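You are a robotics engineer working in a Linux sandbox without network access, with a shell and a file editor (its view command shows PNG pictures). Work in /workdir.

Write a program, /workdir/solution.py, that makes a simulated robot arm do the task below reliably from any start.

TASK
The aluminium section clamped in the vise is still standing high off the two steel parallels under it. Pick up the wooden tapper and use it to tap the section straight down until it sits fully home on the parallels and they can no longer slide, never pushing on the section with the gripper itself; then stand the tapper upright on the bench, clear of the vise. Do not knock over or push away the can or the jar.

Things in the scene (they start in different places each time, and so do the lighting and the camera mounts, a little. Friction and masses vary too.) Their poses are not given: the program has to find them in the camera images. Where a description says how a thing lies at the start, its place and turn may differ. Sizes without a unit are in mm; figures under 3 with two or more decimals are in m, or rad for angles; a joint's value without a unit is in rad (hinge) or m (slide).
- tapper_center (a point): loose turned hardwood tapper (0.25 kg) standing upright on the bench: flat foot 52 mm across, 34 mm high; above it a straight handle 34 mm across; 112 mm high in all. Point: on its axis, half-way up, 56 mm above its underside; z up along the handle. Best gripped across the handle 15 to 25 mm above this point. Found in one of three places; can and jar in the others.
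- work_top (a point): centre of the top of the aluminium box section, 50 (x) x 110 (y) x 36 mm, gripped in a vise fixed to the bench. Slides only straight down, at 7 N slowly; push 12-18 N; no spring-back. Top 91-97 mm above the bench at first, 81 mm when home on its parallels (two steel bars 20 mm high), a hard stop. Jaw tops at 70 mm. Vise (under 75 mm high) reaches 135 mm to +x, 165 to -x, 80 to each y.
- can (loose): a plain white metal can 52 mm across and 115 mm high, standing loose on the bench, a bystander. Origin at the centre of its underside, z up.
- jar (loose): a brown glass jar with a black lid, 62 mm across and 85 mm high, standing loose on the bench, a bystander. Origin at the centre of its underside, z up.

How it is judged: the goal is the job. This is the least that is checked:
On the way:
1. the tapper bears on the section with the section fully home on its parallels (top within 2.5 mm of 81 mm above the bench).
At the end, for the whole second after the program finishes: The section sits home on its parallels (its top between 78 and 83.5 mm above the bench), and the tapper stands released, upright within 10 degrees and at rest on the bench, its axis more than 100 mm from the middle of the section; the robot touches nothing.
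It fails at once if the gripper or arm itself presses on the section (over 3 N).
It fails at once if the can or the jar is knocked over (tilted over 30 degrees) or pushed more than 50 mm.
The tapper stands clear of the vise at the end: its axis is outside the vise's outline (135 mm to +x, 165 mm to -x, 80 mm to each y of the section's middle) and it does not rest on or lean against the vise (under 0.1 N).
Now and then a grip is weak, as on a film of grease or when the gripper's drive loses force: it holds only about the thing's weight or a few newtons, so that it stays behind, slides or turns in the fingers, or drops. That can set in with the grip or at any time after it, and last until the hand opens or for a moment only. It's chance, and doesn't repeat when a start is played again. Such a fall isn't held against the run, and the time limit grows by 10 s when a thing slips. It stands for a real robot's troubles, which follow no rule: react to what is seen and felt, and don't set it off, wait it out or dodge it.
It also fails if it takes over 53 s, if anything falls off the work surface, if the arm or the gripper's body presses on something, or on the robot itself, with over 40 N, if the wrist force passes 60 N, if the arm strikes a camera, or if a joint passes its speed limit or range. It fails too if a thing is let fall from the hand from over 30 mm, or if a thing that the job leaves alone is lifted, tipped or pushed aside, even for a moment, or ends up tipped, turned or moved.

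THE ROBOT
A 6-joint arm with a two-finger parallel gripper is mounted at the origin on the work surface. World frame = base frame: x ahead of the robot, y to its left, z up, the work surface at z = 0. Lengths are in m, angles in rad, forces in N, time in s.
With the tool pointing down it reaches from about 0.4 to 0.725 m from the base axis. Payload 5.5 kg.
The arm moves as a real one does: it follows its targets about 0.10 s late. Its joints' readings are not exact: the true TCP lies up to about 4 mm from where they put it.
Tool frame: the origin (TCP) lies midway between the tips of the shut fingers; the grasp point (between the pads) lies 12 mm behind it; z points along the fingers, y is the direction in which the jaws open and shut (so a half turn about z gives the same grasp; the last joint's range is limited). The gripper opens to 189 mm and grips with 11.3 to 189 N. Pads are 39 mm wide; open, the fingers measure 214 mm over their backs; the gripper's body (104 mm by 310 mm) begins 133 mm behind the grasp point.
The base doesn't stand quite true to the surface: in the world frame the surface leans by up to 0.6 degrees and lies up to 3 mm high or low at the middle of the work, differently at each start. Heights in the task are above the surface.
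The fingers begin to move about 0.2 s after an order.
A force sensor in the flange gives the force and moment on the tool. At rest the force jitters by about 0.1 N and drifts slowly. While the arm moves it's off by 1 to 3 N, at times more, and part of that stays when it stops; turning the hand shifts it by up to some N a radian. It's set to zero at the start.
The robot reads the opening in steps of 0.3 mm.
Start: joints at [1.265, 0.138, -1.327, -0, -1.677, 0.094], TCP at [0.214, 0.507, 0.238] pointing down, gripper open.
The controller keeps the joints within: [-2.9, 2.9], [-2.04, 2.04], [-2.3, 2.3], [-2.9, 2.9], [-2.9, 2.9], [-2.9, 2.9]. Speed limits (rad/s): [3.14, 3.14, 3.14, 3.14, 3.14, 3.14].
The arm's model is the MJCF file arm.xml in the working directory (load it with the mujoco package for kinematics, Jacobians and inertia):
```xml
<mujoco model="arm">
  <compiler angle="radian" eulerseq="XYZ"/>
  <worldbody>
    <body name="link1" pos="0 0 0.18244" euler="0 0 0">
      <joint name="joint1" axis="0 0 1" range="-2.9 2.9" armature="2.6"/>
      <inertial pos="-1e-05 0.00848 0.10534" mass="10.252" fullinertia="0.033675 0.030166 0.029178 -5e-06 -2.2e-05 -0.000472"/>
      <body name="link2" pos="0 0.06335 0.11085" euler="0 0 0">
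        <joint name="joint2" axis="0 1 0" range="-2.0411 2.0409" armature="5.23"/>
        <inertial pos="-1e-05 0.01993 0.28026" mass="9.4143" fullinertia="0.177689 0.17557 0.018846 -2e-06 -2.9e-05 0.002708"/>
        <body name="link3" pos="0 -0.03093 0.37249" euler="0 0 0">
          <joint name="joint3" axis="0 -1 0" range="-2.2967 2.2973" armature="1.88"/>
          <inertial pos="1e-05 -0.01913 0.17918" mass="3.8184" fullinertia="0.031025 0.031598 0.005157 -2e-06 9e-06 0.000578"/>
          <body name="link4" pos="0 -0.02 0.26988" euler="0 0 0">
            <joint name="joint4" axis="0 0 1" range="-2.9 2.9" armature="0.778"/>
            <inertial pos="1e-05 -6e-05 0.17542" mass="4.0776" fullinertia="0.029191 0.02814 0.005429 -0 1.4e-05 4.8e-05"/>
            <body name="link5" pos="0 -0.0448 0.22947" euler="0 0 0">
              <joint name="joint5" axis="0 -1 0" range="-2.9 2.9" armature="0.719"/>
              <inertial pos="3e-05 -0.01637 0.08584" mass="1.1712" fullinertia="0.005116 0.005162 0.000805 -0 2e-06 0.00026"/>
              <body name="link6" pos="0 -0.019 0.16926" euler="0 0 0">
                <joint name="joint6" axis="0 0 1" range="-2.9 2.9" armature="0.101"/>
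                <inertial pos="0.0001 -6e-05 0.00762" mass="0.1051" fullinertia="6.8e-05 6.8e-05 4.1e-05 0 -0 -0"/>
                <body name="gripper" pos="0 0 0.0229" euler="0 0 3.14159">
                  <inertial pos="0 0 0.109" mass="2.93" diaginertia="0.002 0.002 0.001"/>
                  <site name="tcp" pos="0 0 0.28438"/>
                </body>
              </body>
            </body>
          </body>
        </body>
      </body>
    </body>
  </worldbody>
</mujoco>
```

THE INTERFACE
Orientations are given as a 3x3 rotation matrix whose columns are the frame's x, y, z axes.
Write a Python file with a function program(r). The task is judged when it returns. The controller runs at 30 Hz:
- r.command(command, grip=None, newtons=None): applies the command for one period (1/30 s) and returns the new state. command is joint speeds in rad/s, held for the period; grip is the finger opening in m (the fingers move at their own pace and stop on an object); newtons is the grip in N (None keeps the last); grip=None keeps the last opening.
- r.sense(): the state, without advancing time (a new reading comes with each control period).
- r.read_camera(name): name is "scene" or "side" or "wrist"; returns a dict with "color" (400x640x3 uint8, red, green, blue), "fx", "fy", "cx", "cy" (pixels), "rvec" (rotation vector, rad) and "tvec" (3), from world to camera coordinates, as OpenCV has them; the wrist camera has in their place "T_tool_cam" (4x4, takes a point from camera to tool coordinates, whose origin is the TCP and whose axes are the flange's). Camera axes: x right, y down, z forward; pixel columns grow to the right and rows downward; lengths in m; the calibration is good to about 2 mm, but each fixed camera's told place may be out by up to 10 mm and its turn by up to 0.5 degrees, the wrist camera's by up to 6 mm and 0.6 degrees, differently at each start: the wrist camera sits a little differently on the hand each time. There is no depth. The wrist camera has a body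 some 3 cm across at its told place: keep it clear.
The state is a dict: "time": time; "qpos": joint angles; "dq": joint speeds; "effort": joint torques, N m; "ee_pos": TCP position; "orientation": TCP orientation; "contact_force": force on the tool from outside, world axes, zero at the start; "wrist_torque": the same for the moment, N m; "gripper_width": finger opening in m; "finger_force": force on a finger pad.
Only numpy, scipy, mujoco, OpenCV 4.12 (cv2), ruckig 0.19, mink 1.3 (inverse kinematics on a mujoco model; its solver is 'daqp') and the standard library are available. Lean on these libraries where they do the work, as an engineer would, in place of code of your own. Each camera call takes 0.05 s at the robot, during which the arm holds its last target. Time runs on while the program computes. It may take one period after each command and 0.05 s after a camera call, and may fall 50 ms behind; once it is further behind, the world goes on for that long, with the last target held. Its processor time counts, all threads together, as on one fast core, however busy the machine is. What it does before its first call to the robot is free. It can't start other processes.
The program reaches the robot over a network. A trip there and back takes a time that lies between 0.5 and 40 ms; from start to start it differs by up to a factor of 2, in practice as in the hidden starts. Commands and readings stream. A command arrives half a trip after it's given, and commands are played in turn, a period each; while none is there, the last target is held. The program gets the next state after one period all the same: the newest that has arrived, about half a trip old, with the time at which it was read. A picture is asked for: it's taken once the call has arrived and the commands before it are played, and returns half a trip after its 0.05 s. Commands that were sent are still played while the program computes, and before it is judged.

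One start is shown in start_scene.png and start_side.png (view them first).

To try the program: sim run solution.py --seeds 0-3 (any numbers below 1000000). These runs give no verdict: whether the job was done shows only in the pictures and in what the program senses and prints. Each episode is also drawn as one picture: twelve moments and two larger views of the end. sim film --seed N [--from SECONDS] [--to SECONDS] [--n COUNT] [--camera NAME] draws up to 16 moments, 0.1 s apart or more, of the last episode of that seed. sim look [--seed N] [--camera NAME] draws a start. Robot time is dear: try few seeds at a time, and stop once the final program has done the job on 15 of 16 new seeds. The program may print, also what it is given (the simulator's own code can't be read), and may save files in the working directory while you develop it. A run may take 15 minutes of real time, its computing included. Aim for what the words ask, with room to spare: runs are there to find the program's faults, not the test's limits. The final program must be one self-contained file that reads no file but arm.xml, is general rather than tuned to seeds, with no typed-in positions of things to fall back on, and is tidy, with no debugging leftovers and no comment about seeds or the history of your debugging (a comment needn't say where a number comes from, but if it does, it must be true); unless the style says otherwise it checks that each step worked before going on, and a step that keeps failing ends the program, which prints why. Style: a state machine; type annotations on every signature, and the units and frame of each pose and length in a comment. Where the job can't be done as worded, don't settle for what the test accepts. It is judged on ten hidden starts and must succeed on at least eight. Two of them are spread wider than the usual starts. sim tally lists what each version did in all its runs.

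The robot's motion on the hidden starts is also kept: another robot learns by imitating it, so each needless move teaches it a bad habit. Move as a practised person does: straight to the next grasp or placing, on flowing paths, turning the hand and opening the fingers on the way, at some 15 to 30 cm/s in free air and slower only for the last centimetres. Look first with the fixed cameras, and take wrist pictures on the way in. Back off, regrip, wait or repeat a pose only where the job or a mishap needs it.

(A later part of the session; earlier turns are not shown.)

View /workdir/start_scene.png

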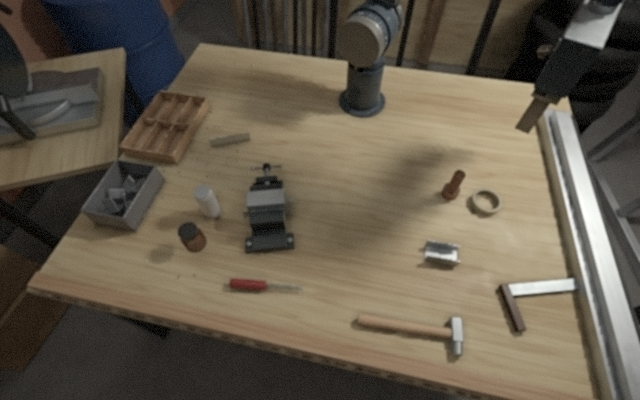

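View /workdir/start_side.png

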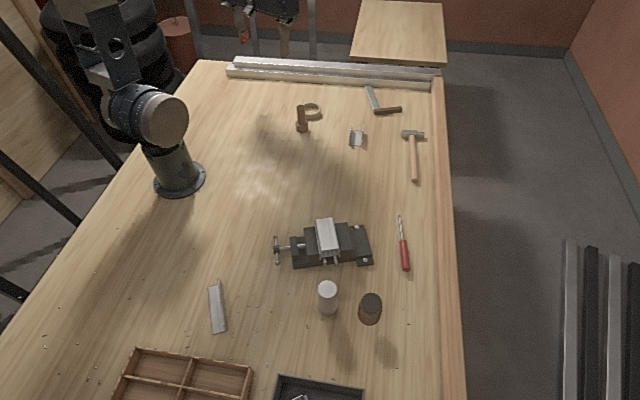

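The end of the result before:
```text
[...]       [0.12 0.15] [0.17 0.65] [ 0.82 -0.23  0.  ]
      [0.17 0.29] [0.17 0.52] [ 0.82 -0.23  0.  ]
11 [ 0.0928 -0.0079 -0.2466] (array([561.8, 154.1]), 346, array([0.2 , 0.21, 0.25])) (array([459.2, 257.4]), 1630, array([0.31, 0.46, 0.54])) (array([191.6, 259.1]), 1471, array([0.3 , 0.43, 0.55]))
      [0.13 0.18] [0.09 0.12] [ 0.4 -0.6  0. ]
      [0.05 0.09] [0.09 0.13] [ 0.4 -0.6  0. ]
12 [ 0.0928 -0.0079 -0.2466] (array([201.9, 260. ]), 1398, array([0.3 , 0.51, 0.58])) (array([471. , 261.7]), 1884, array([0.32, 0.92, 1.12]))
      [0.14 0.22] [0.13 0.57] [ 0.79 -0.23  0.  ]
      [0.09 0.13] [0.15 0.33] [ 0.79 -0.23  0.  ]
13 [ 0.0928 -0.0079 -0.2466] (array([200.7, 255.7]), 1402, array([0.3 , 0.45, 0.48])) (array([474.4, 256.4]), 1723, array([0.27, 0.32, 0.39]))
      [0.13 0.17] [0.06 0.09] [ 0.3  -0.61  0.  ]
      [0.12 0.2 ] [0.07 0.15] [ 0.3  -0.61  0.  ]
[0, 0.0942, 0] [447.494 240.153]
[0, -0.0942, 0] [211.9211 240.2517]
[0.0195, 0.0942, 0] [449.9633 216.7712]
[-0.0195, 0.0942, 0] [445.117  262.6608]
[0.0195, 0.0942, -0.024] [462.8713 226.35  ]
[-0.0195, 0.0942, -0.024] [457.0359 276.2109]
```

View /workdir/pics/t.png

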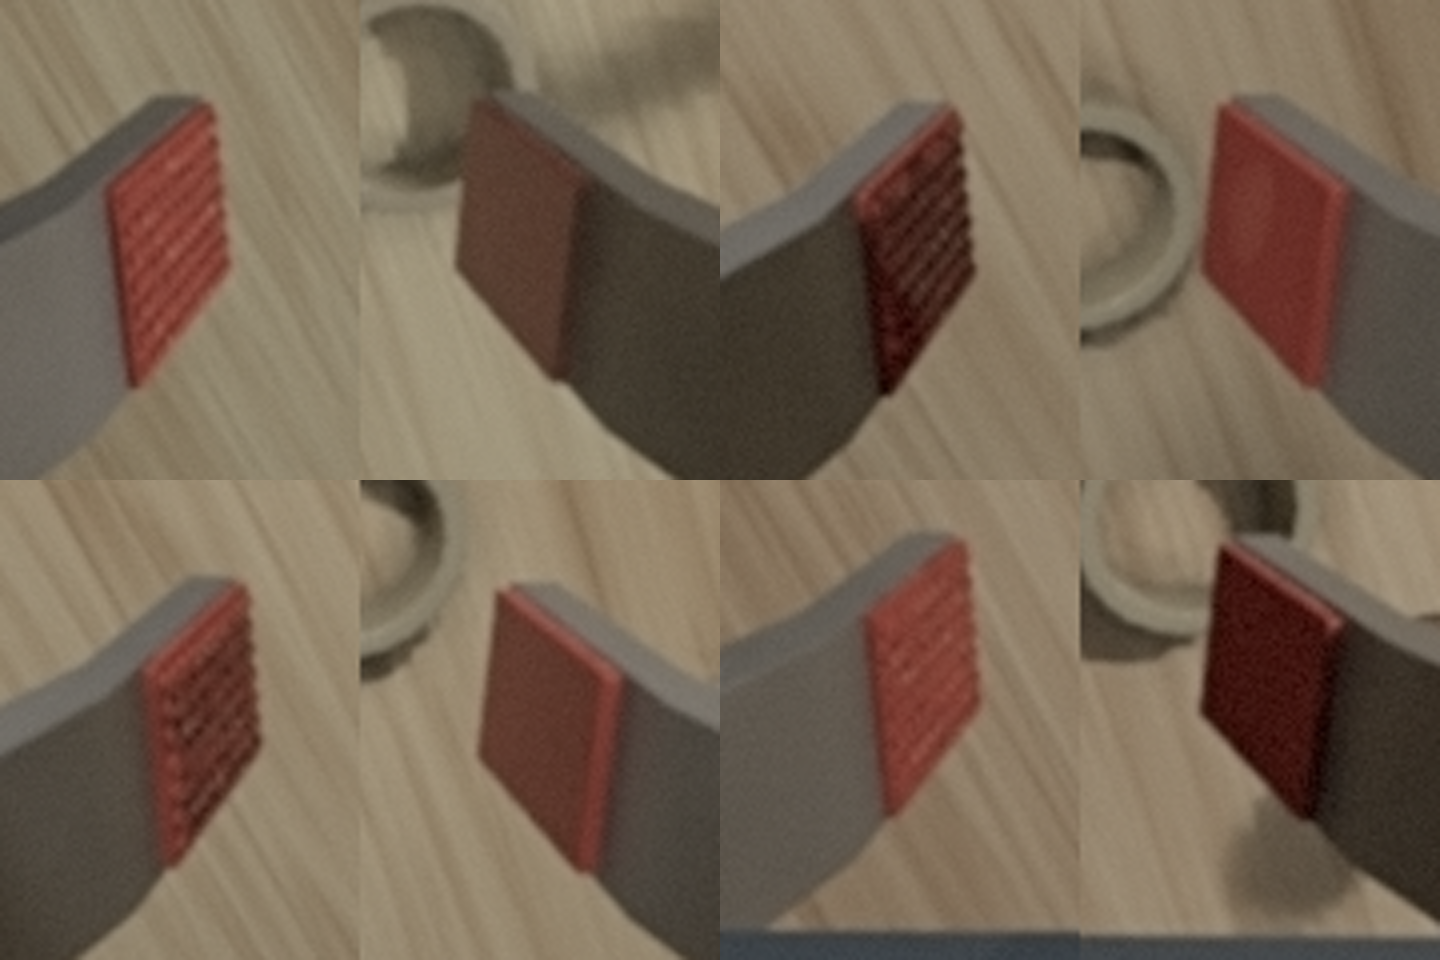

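```bash
cd /workdir; cat > dev/motion.py <<'E'

# ---------------------------------------------------------------- motion

PERIOD = 1 / 30  # s
JOINT_RANGE = np.array([2.9, 2.04, 2.3, 2.9, 2.9, 2.9])  # rad, either way
JOINT_SPEED = 2.0  # rad/s, well under the arm's limit
TRAVEL_SPEED, ACCELERATION, JERK = 0.28, 0.9, 6.0  # m/s, m/s^2, m/s^3
TURN_LEVER = 0.25  # m: a turn of 1 rad is timed like a move of this length
INNER_RADIUS = 0.40  # m: paths bow outward to keep the TCP this far from the base axis


class Stroke:
    """One smooth rest-to-rest move. Strokes that overlap in time add up to a flowing path."""

    def __init__(self, start: float, offset: Array, spin: Array, bow: Array, speed: float) -> None:
        # start: s; offset and bow (the bulge at half way): m, world; spin: rotation vector, rad, world
        self.start, self.offset, self.spin, self.bow = start, offset, spin, bow
        self.length = max(float(np.linalg.norm(offset)), TURN_LEVER * float(np.linalg.norm(spin)), 1e-6)
        request = ruckig.InputParameter(1)
        request.current_position, request.target_position = [0.0], [self.length]
        request.max_velocity, request.max_acceleration, request.max_jerk = [speed], [ACCELERATION], [JERK]
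        self.profile = ruckig.Trajectory(1)
        ruckig.Ruckig(1).calculate(request, self.profile)
        self.end = start + self.profile.duration

    def share(self, time: float) -> float:
        """The part of the stroke that is done at `time`, 0 to 1."""
        return self.profile.at_time(min(max(time - self.start, 0.0), self.profile.duration))[0][0] / self.length

    def time_at(self, covered: float) -> float:
        """When the stroke has covered this distance (m); a negative one counts back from its end."""
        share = (covered if covered >= 0 else self.length + covered) / self.length
        return next((t for t in np.arange(self.start, self.end, PERIOD / 2) if self.share(t) >= share), self.end)

    def move(self, pose: Pose, time: float) -> Pose:
        share = self.share(time)
        return Pose(pose.pos + share * self.offset + 4 * share * (1 - share) * self.bow,
                    turn(self.spin, share) @ pose.rot)


class Kinematics:
    def __init__(self) -> None:
        model = mujoco.MjModel.from_xml_path("arm.xml")
        self.configuration = mink.Configuration(model)
        self.task = mink.FrameTask("tcp", "site", position_cost=1.0, orientation_cost=0.5, lm_damping=0.1)
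        self.limits = [mink.ConfigurationLimit(model, min_distance_from_limits=0.03)]

    def pose(self, joints: Array) -> Pose:
        self.configuration.update(joints)
        frame = self.configuration.get_transform_frame_to_world("tcp", "site")
        return Pose(frame.translation().copy(), frame.rotation().as_matrix())

    def solve(self, pose: Pose, joints: Array, rounds: int) -> Array:
        """Joint angles (rad) near `joints` that bring the TCP to `pose`, or as close as they can."""
        self.configuration.update(joints)
        self.task.set_target(mink.SE3.from_rotation_and_translation(mink.SO3.from_matrix(pose.rot), pose.pos))
        for _ in range(rounds):
            step = mink.solve_ik(self.configuration, [self.task], 1.0, "daqp", damping=1e-6, limits=self.limits)
            self.configuration.integrate_inplace(step, 1.0)
        return self.configuration.q.copy()


class Arm:
    """Streams the sum of the planned strokes to the robot as joint speeds."""

    def __init__(self, robot: Any, kinematics: Kinematics) -> None:
        self.robot, self.kinematics = robot, kinematics
        self.state: dict[str, Any] = robot.sense()
        self.joints = np.array(self.state["qpos"])  # rad, as commanded
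        self.anchor = kinematics.pose(self.joints)  # TCP target before the strokes are added
        self.strokes: list[Stroke] = []
        self.clock = 0.0  # s of commands sent
        self.opening: float | None = None  # m
        self.squeeze: float | None = None  # N

    def target(self, time: float) -> Pose:
        pose = self.anchor
        for stroke in self.strokes:
            pose = stroke.move(pose, time)
        return pose

    @property
    def goal(self) -> Pose:
        """Where the TCP will be when all the planned strokes are done."""
        return self.target(math.inf)

    @property
    def tool(self) -> Pose:
        return Pose(np.array(self.state["ee_pos"]), np.array(self.state["orientation"]))

    def plan(self, offset: Array, rot: Array | None = None, start: float = 0.0, speed: float = TRAVEL_SPEED) -> Stroke:
        """Add a stroke by `offset` (m, world) that also turns the hand to `rot`, beginning at `start` or now."""
        goal = self.goal
        spin = np.zeros(3) if rot is None else Rotation.from_matrix(rot @ goal.rot.T).as_rotvec()
        middle = (goal.pos + offset / 2) * [1, 1, 0]
        inner = min(INNER_RADIUS, math.hypot(*goal.pos[:2]), math.hypot(*(goal.pos + offset)[:2]))
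        bow = unit(middle) * max(inner - np.linalg.norm(middle), 0.0)
        self.strokes.append(Stroke(max(start, self.clock), offset, spin, bow, speed))
        return self.strokes[-1]

    def step(self, velocity: Array | None = None) -> None:
        """Run one period, adding `velocity` (m/s, world) to the planned strokes."""
        self.clock += PERIOD
        if velocity is not None:
            self.anchor = self.anchor.shifted(velocity * PERIOD)
        while self.strokes and self.strokes[0].end <= self.clock:
            self.anchor = self.strokes.pop(0).move(self.anchor, math.inf)
        speeds = (self.kinematics.solve(self.target(self.clock), self.joints, 2) - self.joints) / PERIOD
        speeds /= max(1.0, np.abs(speeds).max() / JOINT_SPEED)
        self.joints = self.joints + speeds * PERIOD
        self.state = self.robot.command(speeds, grip=self.opening, newtons=self.squeeze)

    def run(self, until: float | None = None) -> None:
        """Follow the strokes to the clock time `until`, or to their end."""
        while (self.strokes if until is None else self.clock < until):
            self.step()
E
cat > dev/rec.py <<'E'

import pickle as _pk, time as _tm
class _Rec:
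    def __init__(s,r): s.r=r; s.log=[]; s.shots=[]; s.tag=""
    def command(s,c,grip=None,newtons=None):
        st=s.r.command(c,grip=grip,newtons=newtons); s.log.append((dict(st),np.array(c),grip,newtons,s.tag)); return st
    def sense(s): return s.r.sense()
    def read_camera(s,n):
        a=dict(s.r.sense()); d=s.r.read_camera(n); s.shots.append((n,d,a,dict(s.r.sense()),len(s.log))); return d
_inner=program
def program(r):
    w=_Rec(r)
    try: _inner(w)
    finally:
        name=f"data/run_{_tm.time_ns()}.pkl"; _pk.dump((w.log,w.shots),open(name,"wb")); print(name)
E
cat > dev/exp.py <<'E'

def program(r):
    kin=Kinematics(); arm=Arm(r,kin)
    vs=[fixed_view(r.read_camera(n)) for n in("scene","side")]; r.read_camera("wrist")
    vi=find_vise(vs); se=match_in_all(vs,SECTION,vi.pose,.02); ta=find_standing(vs,TAPPER,.08,[])
    def down(p): x=heading(math.atan2(p[1],p[0])); return np.column_stack([x,np.cross(-UP,x),-UP])
    def wait(t): arm.run(arm.clock+t)
    p=ta.pose.pos
    arm.opening=.08; arm.squeeze=60
    arm.plan(p+UP*.15-arm.goal.pos,down(p)); arm.run(); wait(.3)
    sh=r.read_camera("wrist"); T=np.array(sh["T_tool_cam"]); v=View(sh,arm.tool@Pose(T[:3,3],T[:3,:3]))
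    m=v.match(TAPPER,ta.pose,.025); print(ta.pose.pos,m.pose.pos,m.score); p=m.pose.pos
    arm.plan(p+UP*.064-arm.goal.pos); arm.run(); arm.opening=0; r.tag="close"; wait(1.2); r.read_camera("wrist")
    r.tag="lift";arm.plan(UP*.13); arm.run(); wait(.3); r.read_camera("wrist")
    s=se.pose.pos; arm.plan((s-arm.goal.pos)*[1,1,0],down(s)); arm.run(); wait(.3)
    for n in("wrist","scene","side"): r.read_camera(n)
    arm.plan(-UP*.025); arm.run(); wait(.3); r.tag="press"
    f0=arm.state["contact_force"][2]
    for k in range(200):
        f=arm.state["contact_force"][2]-f0
        arm.step(-UP*np.clip((15-f)*.0006,-.01,.009))
    r.tag="up";arm.plan(UP*.05); arm.run(); wait(.3); r.read_camera("wrist")
    arm.plan((p-arm.goal.pos)*[1,1,0],down(p)); arm.run()
    arm.plan(p+UP*.072-arm.goal.pos); arm.run(); wait(.3); f0=arm.state["contact_force"][2]; r.tag="place"
    for k in range(60):
        f=arm.state["contact_force"][2]-f0
        if f>3: break
        arm.step(-UP*.01)
    wait(.3);arm.opening=.08; r.tag="open"; wait(.8); arm.plan(UP*.09); arm.run(); wait(.2); r.read_camera("wrist")
E
cat dev/{vision,motion,exp,rec}.py > dev/x.py; sim run dev/x.py --seeds 2
```

```text
seed 2: ran (24.71 s, 0.38 s of it while the program computed)
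  peaks (forces smoothed over 0.04 s; joint_speed as a share of its limit): {'wrist_N': 16.32, 'joint_speed': 0.21}
  printed:
    [ 5.81735809e-01 -1.76336640e-01  4.16333634e-17] [ 5.73545855e-01 -1.85162168e-01  4.16333634e-17] 0.8664669990539551
    data/run_1799221561872909350.pkl
seed 2 drawn, picture: /workdir/pics/film_15_2.png
1 run
```

View /workdir/pics/film_15_2.png

```bash
cd /workdir; cat > dev/log.py <<'E'
import sys,pickle,glob,cv2,numpy as np
np.set_printoptions(precision=2,suppress=True,linewidth=170)
f=sorted(glob.glob("data/run*"))[int(sys.argv[1])]
log,shots=pickle.load(open(f,"rb"))
a,b,k=float(sys.argv[2]),float(sys.argv[3]),int(sys.argv[4])
for s,c,g,n,tag in log[::k]:
    if a<=s["time"]<=b: print(f'{s["time"]:.2f} {tag:6s}',np.array(s["ee_pos"])*1e3,np.array(s["contact_force"]),np.array(s["wrist_torque"]),f'w {s["gripper_width"]*1e3:.1f} ff {s["finger_force"]:.1f}')
ims=[d["color"][...,::-1] for n,d,*_ in shots[2:]]
for n,d,x,y,i in shots: print(n,round(x["time"],3),round(y["time"],3),round(log[min(i,len(log)-1)][0]["time"],3),end=" | ")
while len(ims)%3: ims.append(ims[0]*0)
cv2.imwrite("pics/t.png",np.vstack([np.hstack(ims[i:i+3]) for i in range(0,len(ims),3)]))
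E
python3 dev/log.py -1 0 30 4
```

View /workdir/pics/t.png

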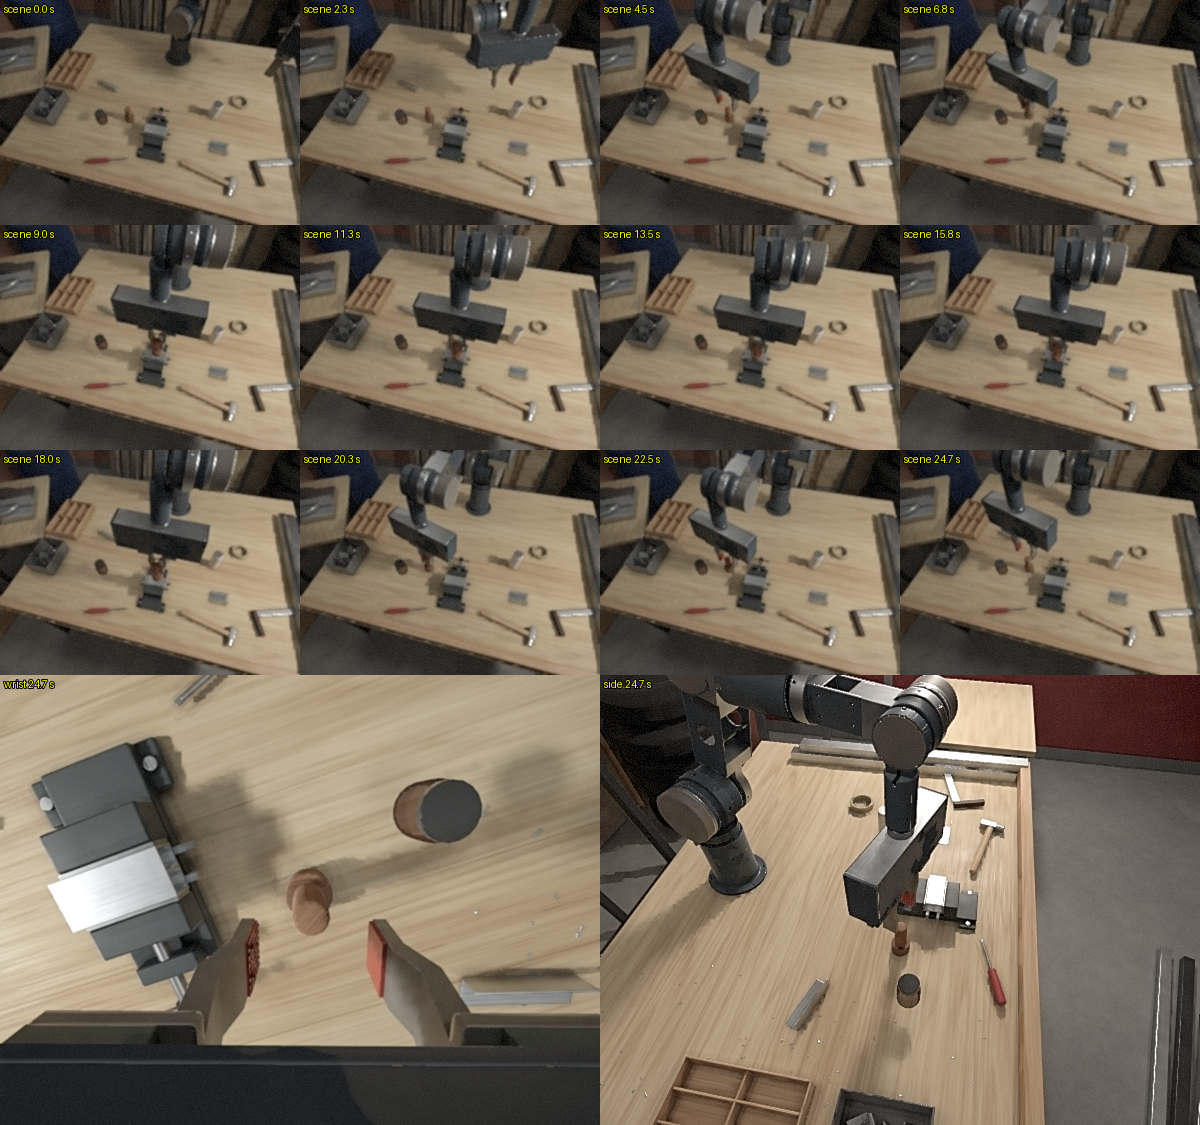

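```text
0.60        [213.94 506.47 238.02] [ 0.06 -0.09 -0.21] [-0.    0.   -0.01] w 188.4 ff 0.0
0.73        [213.96 506.52 238.47] [ 0.05 -0.19 -1.14] [ 0.03  0.01 -0.  ] w 188.4 ff 0.0
0.87        [217.3  501.05 239.93] [-1.24  1.38  0.85] [ 0.27  0.17 -0.  ] w 174.4 ff 0.0
1.00        [227.99 481.33 236.89] [-1.2   2.42  1.12] [ 0.23  0.13 -0.  ] w 136.4 ff 0.0
1.13        [244.34 451.39 233.23] [-0.11 -1.92  1.66] [ 0.03  0.01 -0.02] w 96.6 ff 0.0
1.27        [262.05 418.81 229.15] [-2.15 -1.33 -0.3 ] [0.02 0.01 0.  ] w 81.1 ff 0.0
1.40        [279.76 386.11 224.92] [ 1.01 -2.25 -2.17] [ 0.    0.01 -0.02] w 80.1 ff 0.0
1.53        [297.42 353.44 220.68] [ 0.4   0.16 -2.45] [-0.02 -0.01 -0.01] w 80.1 ff 0.0
1.67        [315.08 320.77 216.43] [-2.2  -0.25 -1.13] [-0.02  0.01 -0.04] w 80.1 ff 0.0
1.80        [332.74 288.11 212.19] [-1.02 -0.99 -0.45] [ 0.01 -0.01 -0.02] w 80.1 ff 0.0
1.93        [350.4  255.42 207.95] [-3.24 -0.78 -0.63] [-0.01  0.01 -0.02] w 80.1 ff 0.0
2.07        [368.07 222.74 203.72] [ 0.44 -1.85 -1.58] [ 0.   -0.01 -0.02] w 80.1 ff 0.0
2.20        [385.74 190.08 199.7 ] [-1.53  0.6  -2.04] [ 0.01 -0.02 -0.03] w 80.1 ff 0.0
2.33        [403.66 157.53 197.03] [ 0.09 -0.32 -0.28] [ 0.02 -0.   -0.01] w 80.1 ff 0.0
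2.47        [418.92 123.78 190.2 ] [-1.1  -1.71 -0.36] [ 0.   -0.05 -0.02] w 80.1 ff 0.0
2.60        [434.48  90.58 183.88] [-0.97 -1.31  0.55] [-0.01  0.01 -0.04] w 80.1 ff 0.0
2.73        [451.93  58.2  179.66] [ 0.39  0.15 -2.65] [ 0.   -0.02 -0.02] w 80.1 ff 0.0
2.87        [469.46  25.82 175.54] [-2.49 -0.39  0.11] [ 0.   -0.01 -0.03] w 80.1 ff 0.0
3.00        [487.01  -6.59 171.42] [-1.52 -2.05  1.02] [-0.02 -0.02 -0.02] w 80.1 ff 0.0
3.13        [504.6  -38.99 167.34] [-1.22 -1.15  1.09] [-0.01 -0.01 -0.03] w 80.1 ff 0.0
3.27        [522.19 -71.42 163.25] [-2.43 -1.97 -0.44] [-0.01 -0.   -0.02] w 80.1 ff 0.0
3.40        [ 539.83 -103.87  159.19] [-1.88 -0.87  0.54] [-0.02 -0.   -0.02] w 80.1 ff 0.0
3.53        [ 557.28 -135.75  155.15] [ 0.24 -1.52  0.64] [-0.13 -0.07 -0.04] w 80.1 ff 0.0
3.67        [ 571.79 -161.15  151.79] [-1.56 -5.46  0.4 ] [-0.28 -0.15 -0.04] w 80.1 ff 0.0
3.80        [ 579.93 -173.73  150.47] [-1.05 -2.35  1.28] [-0.26 -0.15 -0.04] w 80.1 ff 0.0
3.93        [ 581.54 -175.94  150.57] [-2.12 -1.06  0.68] [-0.03 -0.01 -0.02] w 80.1 ff 0.0
4.07        [ 581.89 -176.02  150.65] [-1.83 -1.27  0.29] [-0.01 -0.01 -0.03] w 80.1 ff 0.0
4.27        [ 582.02 -176.04  150.5 ] [-2.01 -1.2   0.65] [-0.02  0.   -0.04] w 80.1 ff 0.0
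4.40        [ 581.96 -176.18  150.39] [-1.67 -0.96  0.68] [-0.01 -0.01 -0.01] w 80.1 ff 0.0
4.53        [ 583.64 -177.67  146.52] [-2.75 -1.07  5.19] [-0.   -0.11 -0.01] w 80.1 ff 0.0
4.67        [ 581.69 -179.91  124.66] [-1.68 -0.66  2.61] [ 0.01  0.01 -0.03] w 80.1 ff 0.0
4.80        [ 578.81 -182.76   96.57] [-1.52 -0.5  -1.7 ] [-0.03  0.02 -0.02] w 80.1 ff 0.0
4.93        [ 576.36 -184.87   74.9 ] [-3.45 -1.55 -2.79] [-0.05  0.02 -0.04] w 80.1 ff 0.0
5.07 close  [ 574.79 -185.43   66.37] [-2.69 -1.45 -1.75] [-0.02  0.04 -0.02] w 80.1 ff 0.0
5.20 close  [ 574.44 -185.38   65.26] [-2.14 -1.27 -0.22] [-0.    0.01 -0.02] w 80.1 ff 0.0
5.33 close  [ 574.17 -185.31   64.87] [-2.34 -1.27  0.13] [-0.03  0.   -0.04] w 65.8 ff 0.0
5.47 close  [ 574.01 -185.33   64.66] [-3.12 -1.42 -3.97] [ 0.05  0.06 -0.05] w 33.4 ff 59.7
5.60 close  [ 573.87 -185.29   64.54] [-2.29 -1.18  0.41] [-0.05 -0.12 -0.03] w 33.1 ff 59.6
5.73 close  [ 573.87 -185.29   64.55] [-2.38 -1.18  0.56] [-0.05 -0.12 -0.03] w 33.1 ff 59.6
5.87 close  [ 573.87 -185.31   64.56] [-2.41 -1.29  0.48] [-0.04 -0.12 -0.02] w 33.1 ff 59.6
6.00 close  [ 573.87 -185.3    64.55] [-2.36 -1.21  0.47] [-0.05 -0.1  -0.02] w 33.1 ff 59.6
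6.13 close  [ 573.86 -185.31   64.54] [-2.39 -1.19  0.51] [-0.06 -0.09 -0.02] w 33.1 ff 59.6
6.27 close  [ 573.87 -185.29   64.54] [-2.25 -1.31  0.62] [-0.05 -0.1  -0.03] w 33.1 ff 59.6
6.47 lift   [ 573.98 -185.33   64.54] [-3.05 -1.42  0.75] [-0.03  0.23 -0.02] w 33.1 ff 59.6
6.60 lift   [ 572.02 -184.86   64.63] [-2.22 -2.31 -6.88] [ 0.01 -0.15 -0.03] w 33.1 ff 59.6
6.73 lift   [ 569.09 -184.18   80.85] [-0.14 -0.75 -6.74] [-0.01 -0.03 -0.02] w 33.4 ff 59.6
6.87 lift   [ 570.3  -184.46  113.65] [-1.33 -0.68 -2.01] [-0.02 -0.04 -0.03] w 33.4 ff 59.6
7.00 lift   [ 570.99 -184.64  149.7 ] [-0.96 -2.11 -0.97] [-0.01 -0.05 -0.02] w 33.4 ff 59.6
7.13 lift   [ 571.44 -184.73  176.4 ] [-0.44 -0.84  0.14] [-0.02 -0.03 -0.02] w 33.4 ff 59.6
7.27 lift   [ 572.15 -184.91  189.08] [-2.7  -1.77 -0.55] [-0.   -0.06 -0.04] w 33.4 ff 59.6
7.40 lift   [ 572.84 -185.06  192.25] [-2.5  -0.52 -3.04] [-0.01 -0.01 -0.04] w 33.4 ff 59.6
7.53 lift   [ 573.21 -185.14  193.25] [-2.4  -1.18 -3.09] [ 0.01 -0.01 -0.02] w 33.4 ff 59.6
7.73 lift   [ 573.55 -185.23  194.06] [-2.65 -1.28 -3.59] [ 0.   -0.02 -0.05] w 33.4 ff 59.6
7.87 lift   [ 573.89 -184.96  194.45] [-4.07 -3.56 -3.63] [-0.3   0.12 -0.05] w 33.4 ff 59.6
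8.00 lift   [ 578.66 -175.63  196.63] [-3.82 -4.3  -0.7 ] [-0.38  0.22 -0.02] w 33.4 ff 59.6
8.13 lift   [ 589.8 -151.6  196.9] [-3.22 -2.96 -2.29] [-0.25  0.13 -0.03] w 33.4 ff 59.6
8.27 lift   [ 604.7  -118.8   196.82] [-3.42 -2.05 -3.77] [-0.    0.02 -0.03] w 33.4 ff 59.6
8.40 lift   [620.2  -84.63 196.83] [-0.96 -1.24 -3.16] [ 0.02  0.01 -0.04] w 33.4 ff 59.6
8.53 lift   [635.45 -50.97 196.83] [ 0.61  0.29 -2.56] [ 0.15 -0.03 -0.02] w 33.4 ff 59.6
8.67 lift   [647.72 -23.63 196.65] [ 0.09  2.01 -2.78] [ 0.37 -0.13 -0.02] w 33.4 ff 59.6
8.80 lift   [653.75  -9.72 195.73] [ 0.07 -0.18 -2.27] [ 0.32 -0.12 -0.  ] w 33.4 ff 59.6
8.93 lift   [654.82  -7.2  195.13] [-0.88 -1.05 -2.96] [ 0.05 -0.   -0.02] w 33.4 ff 59.6
9.07 lift   [654.8   -7.21 194.85] [-1.3  -1.67 -2.86] [-0.    0.01 -0.01] w 33.4 ff 59.6
9.40 lift   [654.78  -7.2  194.54] [-1.49 -1.52 -2.81] [ 0.    0.   -0.02] w 33.4 ff 59.6
9.53 lift   [654.77  -7.2  194.51] [-1.5  -1.78 -2.61] [-0.01  0.01 -0.03] w 33.4 ff 59.6
9.67 lift   [656.68  -7.08 190.46] [-0.32 -0.86  0.01] [ 0.01 -0.12 -0.02] w 33.4 ff 59.6
9.80 lift   [655.94  -7.14 176.03] [-1.93 -2.21 -4.89] [-0.   -0.01 -0.03] w 33.4 ff 59.6
9.93 lift   [654.84  -6.98 168.68] [-2.13 -2.2  -5.39] [ 0.03  0.01 -0.02] w 33.4 ff 59.6
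10.07 lift   [654.85  -6.88 168.86] [-2.   -1.45 -3.08] [ 0.06 -0.01 -0.02] w 33.4 ff 59.6
10.20 lift   [654.93  -7.28 169.38] [-1.77 -1.9  -3.48] [ 0.02  0.   -0.02] w 33.4 ff 59.6
10.33 press  [654.89  -7.28 169.41] [-1.61 -1.79 -3.39] [ 0.01  0.   -0.03] w 33.4 ff 59.6
10.47 press  [654.87  -7.28 168.38] [-2.03 -1.85 -3.55] [ 0.03  0.   -0.03] w 33.4 ff 59.6
10.60 press  [654.85  -7.27 167.17] [-2.07 -1.95 -3.22] [ 0.01 -0.01 -0.02] w 33.4 ff 59.6
10.73 press  [654.85  -7.28 165.97] [-1.44 -1.28 -3.16] [ 0.02 -0.01 -0.03] w 33.4 ff 59.6
10.87 press  [654.85  -7.28 164.81] [-1.81 -1.97 -3.08] [-0.    0.   -0.02] w 33.4 ff 59.6
11.00 press  [654.85  -7.28 163.66] [-1.4  -2.24 -3.09] [ 0.02  0.01 -0.01] w 33.4 ff 59.6
11.13 press  [654.85  -7.29 162.5 ] [-1.51 -1.69 -2.72] [-0.    0.01 -0.02] w 33.4 ff 59.6
11.27 press  [654.86  -7.28 161.37] [-1.58 -1.54 -2.46] [ 0.    0.   -0.02] w 33.4 ff 59.6
11.40 press  [654.85  -7.28 160.24] [-1.87 -1.87 -2.13] [-0.    0.01 -0.03] w 33.4 ff 59.6
11.53 press  [654.89  -7.28 159.24] [-2.28 -1.37  1.93] [ 0.1   0.16 -0.04] w 33.1 ff 59.6
11.67 press  [654.95  -7.29 158.52] [-2.58 -1.29  1.94] [ 0.11  0.28 -0.04] w 33.1 ff 59.6
11.80 press  [654.95  -7.28 157.68] [-2.31 -1.02  2.84] [ 0.12  0.25 -0.03] w 33.1 ff 59.6
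11.93 press  [654.94  -7.27 156.9 ] [-1.99 -0.89  2.89] [ 0.18  0.24 -0.03] w 33.1 ff 59.6
12.07 press  [654.93  -7.27 156.19] [-1.62 -0.99  2.38] [ 0.23  0.23 -0.01] w 33.1 ff 59.6
12.20 press  [654.94  -7.27 155.49] [-1.85 -0.99  2.29] [ 0.19  0.19 -0.01] w 33.1 ff 59.6
12.33 press  [654.92  -7.28 154.72] [-1.53 -0.8   2.2 ] [ 0.24  0.18 -0.02] w 33.1 ff 59.6
12.47 press  [654.93  -7.27 154.01] [-1.95 -1.26  2.27] [ 0.18  0.18 -0.01] w 33.1 ff 59.6
12.60 press  [654.93  -7.28 153.28] [-2.24 -1.14  1.78] [ 0.26  0.19 -0.02] w 33.1 ff 59.6
12.73 press  [654.92  -7.26 152.52] [-1.89 -1.2   2.36] [ 0.24  0.17 -0.02] w 33.1 ff 59.6
12.87 press  [654.93  -7.27 151.82] [-2.68 -0.73  2.85] [ 0.2   0.17 -0.06] w 33.1 ff 59.6
13.00 press  [654.93  -7.27 151.12] [-2.33 -1.03  2.26] [ 0.25  0.17 -0.03] w 33.1 ff 59.6
13.13 press  [654.94  -7.27 150.4 ] [-2.46 -0.88  2.34] [ 0.24  0.18 -0.03] w 33.1 ff 59.6
13.27 press  [654.94  -7.27 149.69] [-2.67 -0.53  2.38] [ 0.2   0.17 -0.03] w 33.1 ff 59.6
13.40 press  [654.93  -7.28 148.99] [-2.57 -1.3   2.55] [ 0.19  0.19 -0.04] w 33.1 ff 59.6
13.53 press  [654.95  -7.13 148.26] [-2.77 -2.31  2.31] [-0.43  0.1  -0.05] w 33.1 ff 59.6
13.67 press  [654.96  -7.07 147.56] [-1.84 -2.68  2.19] [-0.53  0.1  -0.03] w 33.1 ff 59.6
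13.80 press  [654.98  -7.01 146.84] [-1.71 -2.65  1.79] [-0.48  0.07 -0.03] w 33.1 ff 59.6
13.93 press  [655.12  -7.   146.6 ] [-3.32 -0.9  15.25] [-0.08  0.73 -0.04] w 33.1 ff 59.6
14.07 press  [655.15  -6.99 146.6 ] [-3.68 -0.81 15.73] [-0.08  0.78 -0.04] w 33.1 ff 59.6
14.20 press  [655.16  -6.99 146.6 ] [-3.76 -0.84 15.62] [-0.08  0.78 -0.04] w 33.1 ff 59.6
14.33 press  [655.16  -6.98 146.6 ] [-3.77 -0.6  15.82] [-0.1   0.78 -0.04] w 33.1 ff 59.6
14.47 press  [655.16  -6.99 146.59] [-3.84 -0.63 15.78] [-0.08  0.78 -0.04] w 33.1 ff 59.6
14.60 press  [655.15  -6.99 146.6 ] [-3.63 -0.76 15.61] [-0.07  0.78 -0.04] w 33.1 ff 59.6
14.73 press  [655.16  -6.99 146.6 ] [-3.83 -0.73 15.74] [-0.08  0.77 -0.04] w 33.1 ff 59.6
14.87 press  [655.14  -6.98 146.59] [-3.64 -0.78 15.68] [-0.08  0.78 -0.04] w 33.1 ff 59.6
15.00 press  [655.16  -6.98 146.61] [-3.64 -0.59 15.66] [-0.08  0.77 -0.04] w 33.1 ff 59.6
15.13 press  [655.16  -7.   146.59] [-3.77 -0.83 15.72] [-0.09  0.78 -0.04] w 33.1 ff 59.6
15.27 press  [655.03  -6.99 146.6 ] [-2.05 -0.56 14.77] [ 0.01  0.24 -0.02] w 33.1 ff 59.6
15.40 press  [654.92  -7.   146.59] [-0.96 -0.3  14.72] [ 0.04 -0.08 -0.03] w 33.1 ff 59.6
15.53 press  [654.83  -7.01 146.6 ] [-0.36 -0.22 14.5 ] [ 0.04 -0.36 -0.02] w 33.1 ff 59.6
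15.67 press  [654.74  -7.02 146.59] [ 0.68 -0.01 14.35] [ 0.03 -0.62 -0.  ] w 33.1 ff 59.6
15.80 press  [654.64  -7.02 146.6 ] [ 1.   -0.25 14.21] [-0.03 -0.8   0.  ] w 33.1 ff 59.6
15.93 press  [654.53  -7.04 146.6 ] [ 1.44  0.01 14.1 ] [-0.03 -1.    0.02] w 33.1 ff 59.6
16.07 press  [654.36  -7.04 146.6 ] [ 1.17 -0.47 14.15] [-0.17 -0.98  0.02] w 33.1 ff 59.6
16.20 press  [654.13  -7.06 146.6 ] [ 1.25 -0.7  13.99] [-0.23 -0.97  0.01] w 33.1 ff 59.6
16.33 press  [653.93  -7.08 146.6 ] [ 1.39 -0.77 13.79] [-0.27 -0.97  0.03] w 33.1 ff 59.6
16.47 press  [653.74  -7.09 146.6 ] [ 1.41 -1.13 13.44] [-0.26 -0.97  0.02] w 33.1 ff 59.6
16.60 press  [653.58  -7.1  146.6 ] [ 1.29 -0.94 13.55] [-0.29 -0.97  0.02] w 33.1 ff 59.6
16.73 press  [653.43  -7.11 146.64] [ 0.55 -1.98  6.92] [-0.39 -0.66  0.02] w 33.1 ff 59.6
16.87 press  [653.25  -7.11 146.64] [ 0.31 -1.83  6.7 ] [-0.25 -0.68  0.02] w 33.1 ff 59.6
17.00 up     [653.24  -7.11 146.63] [ 0.37 -1.79  6.59] [-0.26 -0.68  0.01] w 33.1 ff 59.6
17.13 up     [652.28  -7.16 148.68] [-2.89 -1.2  -7.12] [ 0.02  0.09 -0.03] w 33.4 ff 59.6
17.27 up     [653.15  -7.11 164.35] [-0.93 -0.8  -4.34] [-0.01 -0.02 -0.02] w 33.4 ff 59.6
17.40 up     [654.37  -7.02 185.76] [-1.66 -1.   -1.93] [ 0.01 -0.02 -0.03] w 33.4 ff 59.6
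17.53 up     [654.74  -7.   198.62] [-1.3  -0.7  -0.39] [ 0.    0.01 -0.02] w 33.4 ff 59.6
17.67 up     [654.77  -6.99 200.59] [-1.76 -1.72 -3.07] [ 0.   -0.01 -0.02] w 33.4 ff 59.6
17.80 up     [654.68  -7.01 200.44] [-1.69 -1.69 -3.03] [-0.    0.   -0.03] w 33.4 ff 59.6
18.00 up     [654.75  -7.   200.59] [-1.65 -1.6  -2.98] [-0.    0.   -0.03] w 33.4 ff 59.6
18.13 up     [654.73  -7.39 200.54] [-1.49  1.02 -2.86] [ 0.29  0.01 -0.01] w 33.4 ff 59.6
18.27 up     [650.79 -17.08 201.69] [-0.44  1.92 -2.21] [ 0.37 -0.1  -0.02] w 33.4 ff 59.6
18.40 up     [639.79 -41.15 201.47] [-1.3  -0.31 -3.79] [ 0.24 -0.1  -0.02] w 33.4 ff 59.6
18.53 up     [624.88 -74.05 201.72] [-1.48  0.61 -5.44] [ 0.02 -0.02 -0.02] w 33.4 ff 59.6
18.67 up     [ 609.38 -108.24  201.8 ] [-0.73 -3.09 -3.04] [-0.    0.02 -0.01] w 33.4 ff 59.6
18.80 up     [ 594.07 -141.85  201.81] [-1.83 -1.06 -1.92] [-0.18  0.06 -0.04] w 33.4 ff 59.6
18.93 up     [ 581.56 -169.03  201.8 ] [-3.09 -3.49 -2.48] [-0.39  0.17 -0.04] w 33.4 ff 59.6
19.07 up     [ 575.22 -182.64  201.33] [-4.27 -3.83 -3.68] [-0.33  0.15 -0.02] w 33.4 ff 59.6
19.20 up     [ 573.95 -184.91  200.9 ] [-2.83 -0.96 -2.94] [-0.05  0.02 -0.04] w 33.4 ff 59.6
19.33 up     [ 573.97 -184.92  198.2 ] [-2.41 -1.33 -0.74] [-0.02  0.03 -0.03] w 33.4 ff 59.6
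19.47 up     [ 574.18 -184.96  183.67] [-1.87 -0.87  0.49] [-0.01  0.02 -0.03] w 33.4 ff 59.6
19.60 up     [ 574.39 -185.    155.24] [-2.22 -2.64 -2.36] [-0.    0.02 -0.02] w 33.4 ff 59.6
19.73 up     [ 574.99 -185.14  121.52] [-2.61 -1.55 -3.01] [ 0.   -0.01 -0.01] w 33.4 ff 59.6
19.87 up     [ 574.67 -185.08   92.28] [-3.06 -0.56 -6.15] [ 0.01  0.04 -0.03] w 33.4 ff 59.6
20.00 up     [ 574.34 -185.     77.26] [-2.79 -2.19 -5.56] [ 0.01  0.01 -0.02] w 33.4 ff 59.6
20.13 up     [ 574.25 -184.99   73.83] [-2.89 -1.49 -3.55] [ 0.01  0.01 -0.03] w 33.4 ff 59.6
20.27 up     [ 574.17 -184.98   73.17] [-2.94 -1.15 -3.6 ] [-0.   -0.   -0.04] w 33.4 ff 59.6
20.40 place  [ 574.04 -184.95   72.76] [-2.8  -1.32 -3.14] [ 0.01  0.03 -0.02] w 33.4 ff 59.6
20.53 place  [ 574.11 -184.96   71.73] [-2.33 -1.57 -3.8 ] [ 0.01 -0.   -0.02] w 33.4 ff 59.6
20.67 place  [ 573.9  -184.9    70.15] [-2.1  -1.11 -3.05] [ 0.    0.01 -0.03] w 33.4 ff 59.6
20.80 place  [ 573.87 -184.89   68.76] [-2.48 -1.34 -2.91] [ 0.01  0.01 -0.02] w 33.4 ff 59.6
20.93 place  [ 573.88 -184.9    67.42] [-2.34 -1.07 -2.72] [ 0.01  0.01 -0.04] w 33.4 ff 59.6
21.07 place  [ 573.87 -184.91   66.08] [-2.41 -0.13 -2.96] [-0.01  0.   -0.04] w 33.4 ff 59.6
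21.20 place  [ 573.8  -185.27   64.8 ] [-3.21 -1.   -2.64] [-0.03 -0.01 -0.02] w 33.4 ff 59.6
21.33 place  [ 574.08 -185.42   64.45] [-4.84  2.35 14.14] [ 0.8   0.79 -0.04] w 33.1 ff 59.6
21.47 place  [ 574.11 -185.43   64.45] [-5.08  2.25 13.96] [ 0.78  0.88 -0.06] w 33.1 ff 59.6
21.60 open   [ 574.12 -185.43   64.46] [-5.16  2.22 14.23] [ 0.79  0.88 -0.05] w 33.1 ff 59.6
21.73 open   [ 574.11 -185.43   64.45] [-4.92  2.38 13.98] [ 0.8   0.88 -0.04] w 33.1 ff 59.6
21.87 open   [ 574.05 -185.43   63.69] [-2.22 -2.19 -0.45] [-0.    0.   -0.01] w 56.4 ff 0.0
22.00 open   [ 573.86 -185.38   63.46] [-2.01 -1.96 -0.18] [ 0.02  0.   -0.02] w 78.3 ff 0.0
22.13 open   [ 573.84 -185.38   63.43] [-2.03 -1.96 -0.28] [ 0.01 -0.02 -0.03] w 79.8 ff 0.0
22.27 open   [ 573.85 -185.37   63.43] [-1.99 -1.81 -0.31] [ 0.01 -0.02 -0.01] w 80.1 ff 0.0
22.40 open   [ 573.85 -185.39   63.44] [-2.08 -1.95 -0.35] [ 0.01 -0.   -0.02] w 80.1 ff 0.0
22.53 open   [ 573.85 -185.38   63.44] [-2.04 -2.02 -0.38] [ 0.01 -0.01 -0.02] w 80.1 ff 0.0
22.67 open   [ 569.2  -184.3    68.62] [-3.83 -1.48 -5.56] [ 0.02  0.14 -0.03] w 80.1 ff 0.0
22.80 open   [ 570.47 -184.61   94.29] [-3.2  -1.93 -0.49] [-0.01 -0.05 -0.01] w 80.1 ff 0.0
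22.93 open   [ 571.19 -184.76  123.15] [-2.51 -2.43  1.17] [-0.01 -0.03 -0.02] w 80.1 ff 0.0
23.07 open   [ 571.79 -184.9   143.25] [-3.29 -0.97  1.56] [ 0.01 -0.   -0.03] w 80.1 ff 0.0
23.20 open   [ 572.71 -185.11  150.7 ] [-2.3  -1.36  0.95] [-0.   -0.03 -0.03] w 80.1 ff 0.0
23.33 open   [ 573.06 -185.2   151.99] [-2.55 -0.89  0.15] [-0.01 -0.02 -0.02] w 80.1 ff 0.0
scene 0.0 0.058 0.6 | side 0.058 0.125 0.6 | wrist 0.125 0.192 0.6 | wrist 4.167 4.233 4.267 | wrist 6.267 6.333 6.367 | wrist 7.6 7.667 7.7 | wrist 9.167 9.233 9.4 | scene 9.233 9.3 9.4 | side 9.3 9.367 9.4 | wrist 17.867 17.933 17.967 | wrist 23.333 23.4 23.333 |
```

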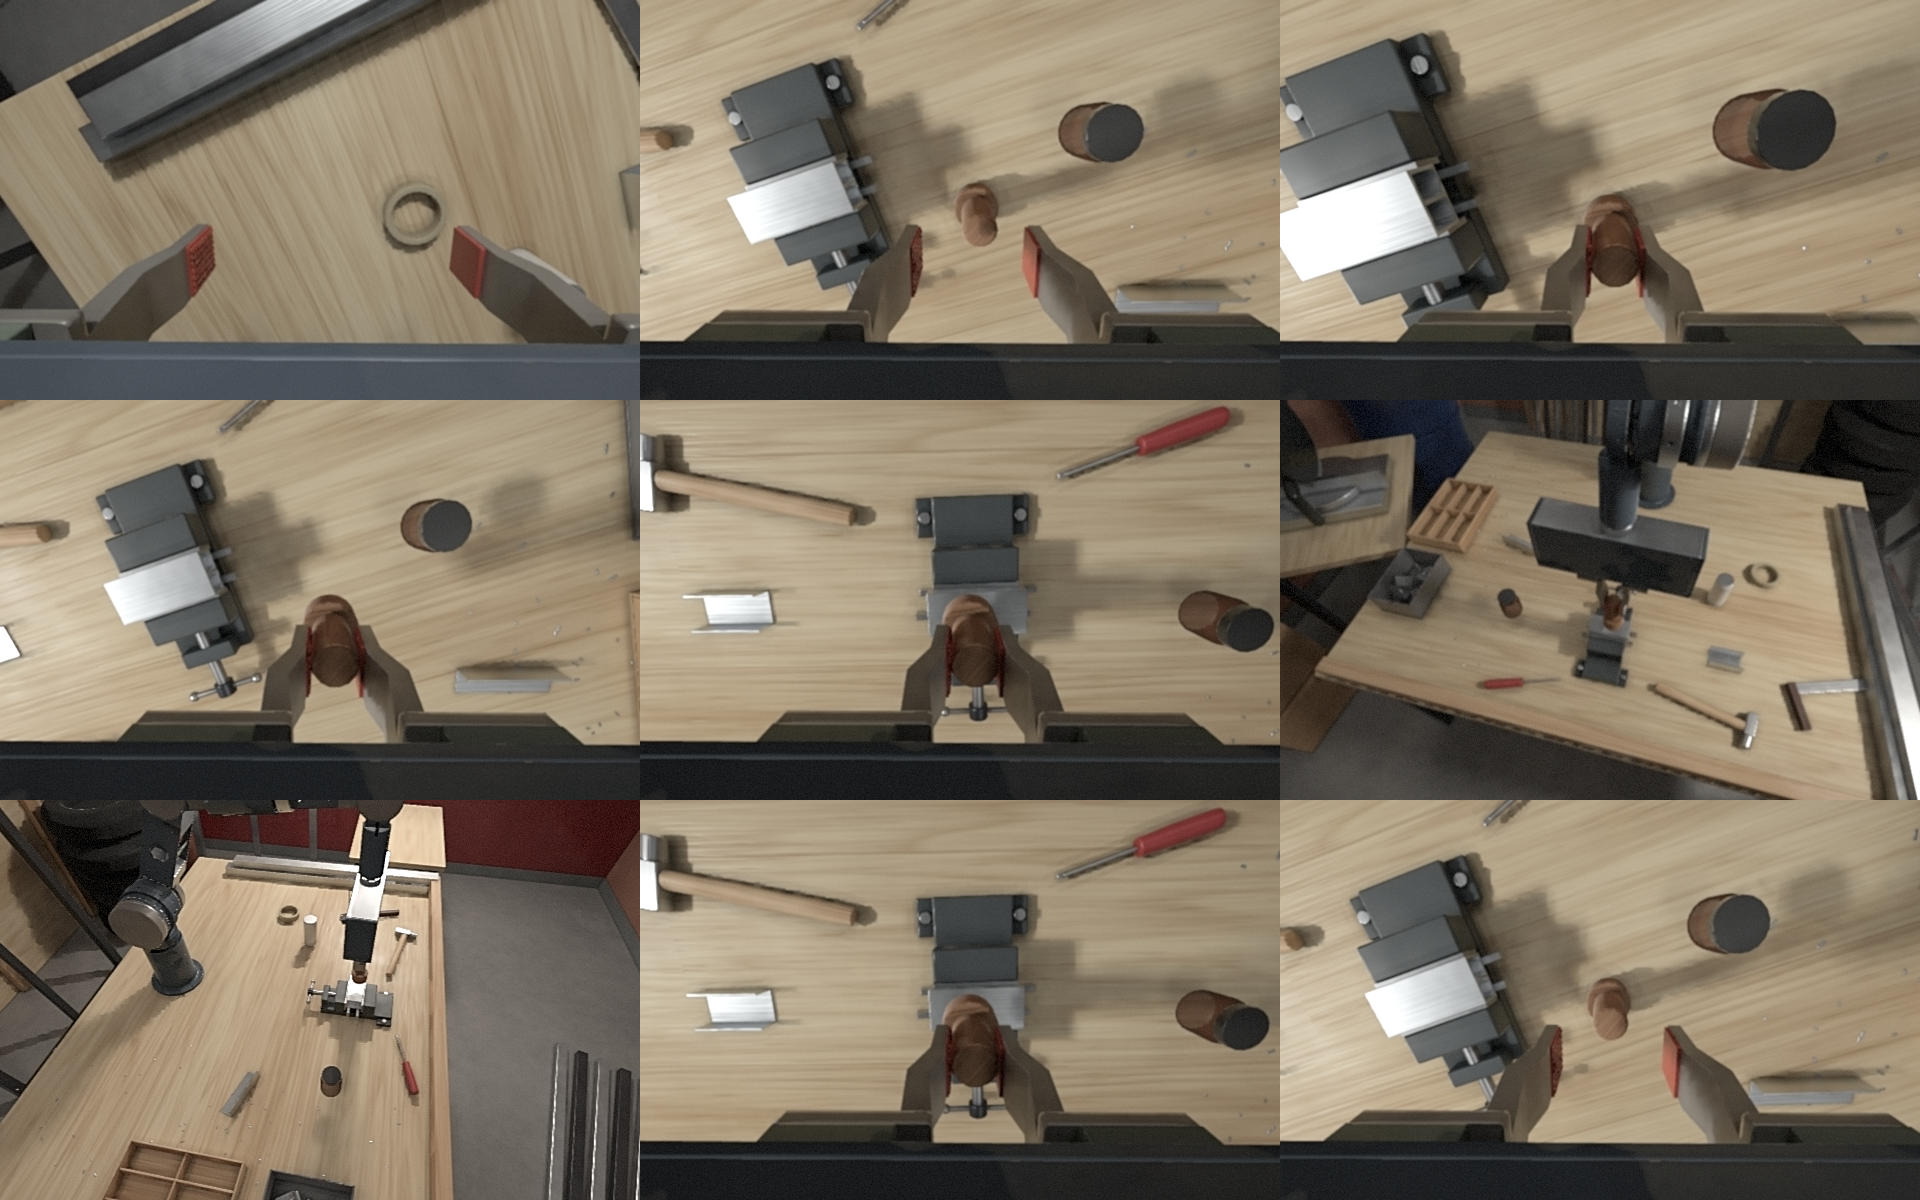

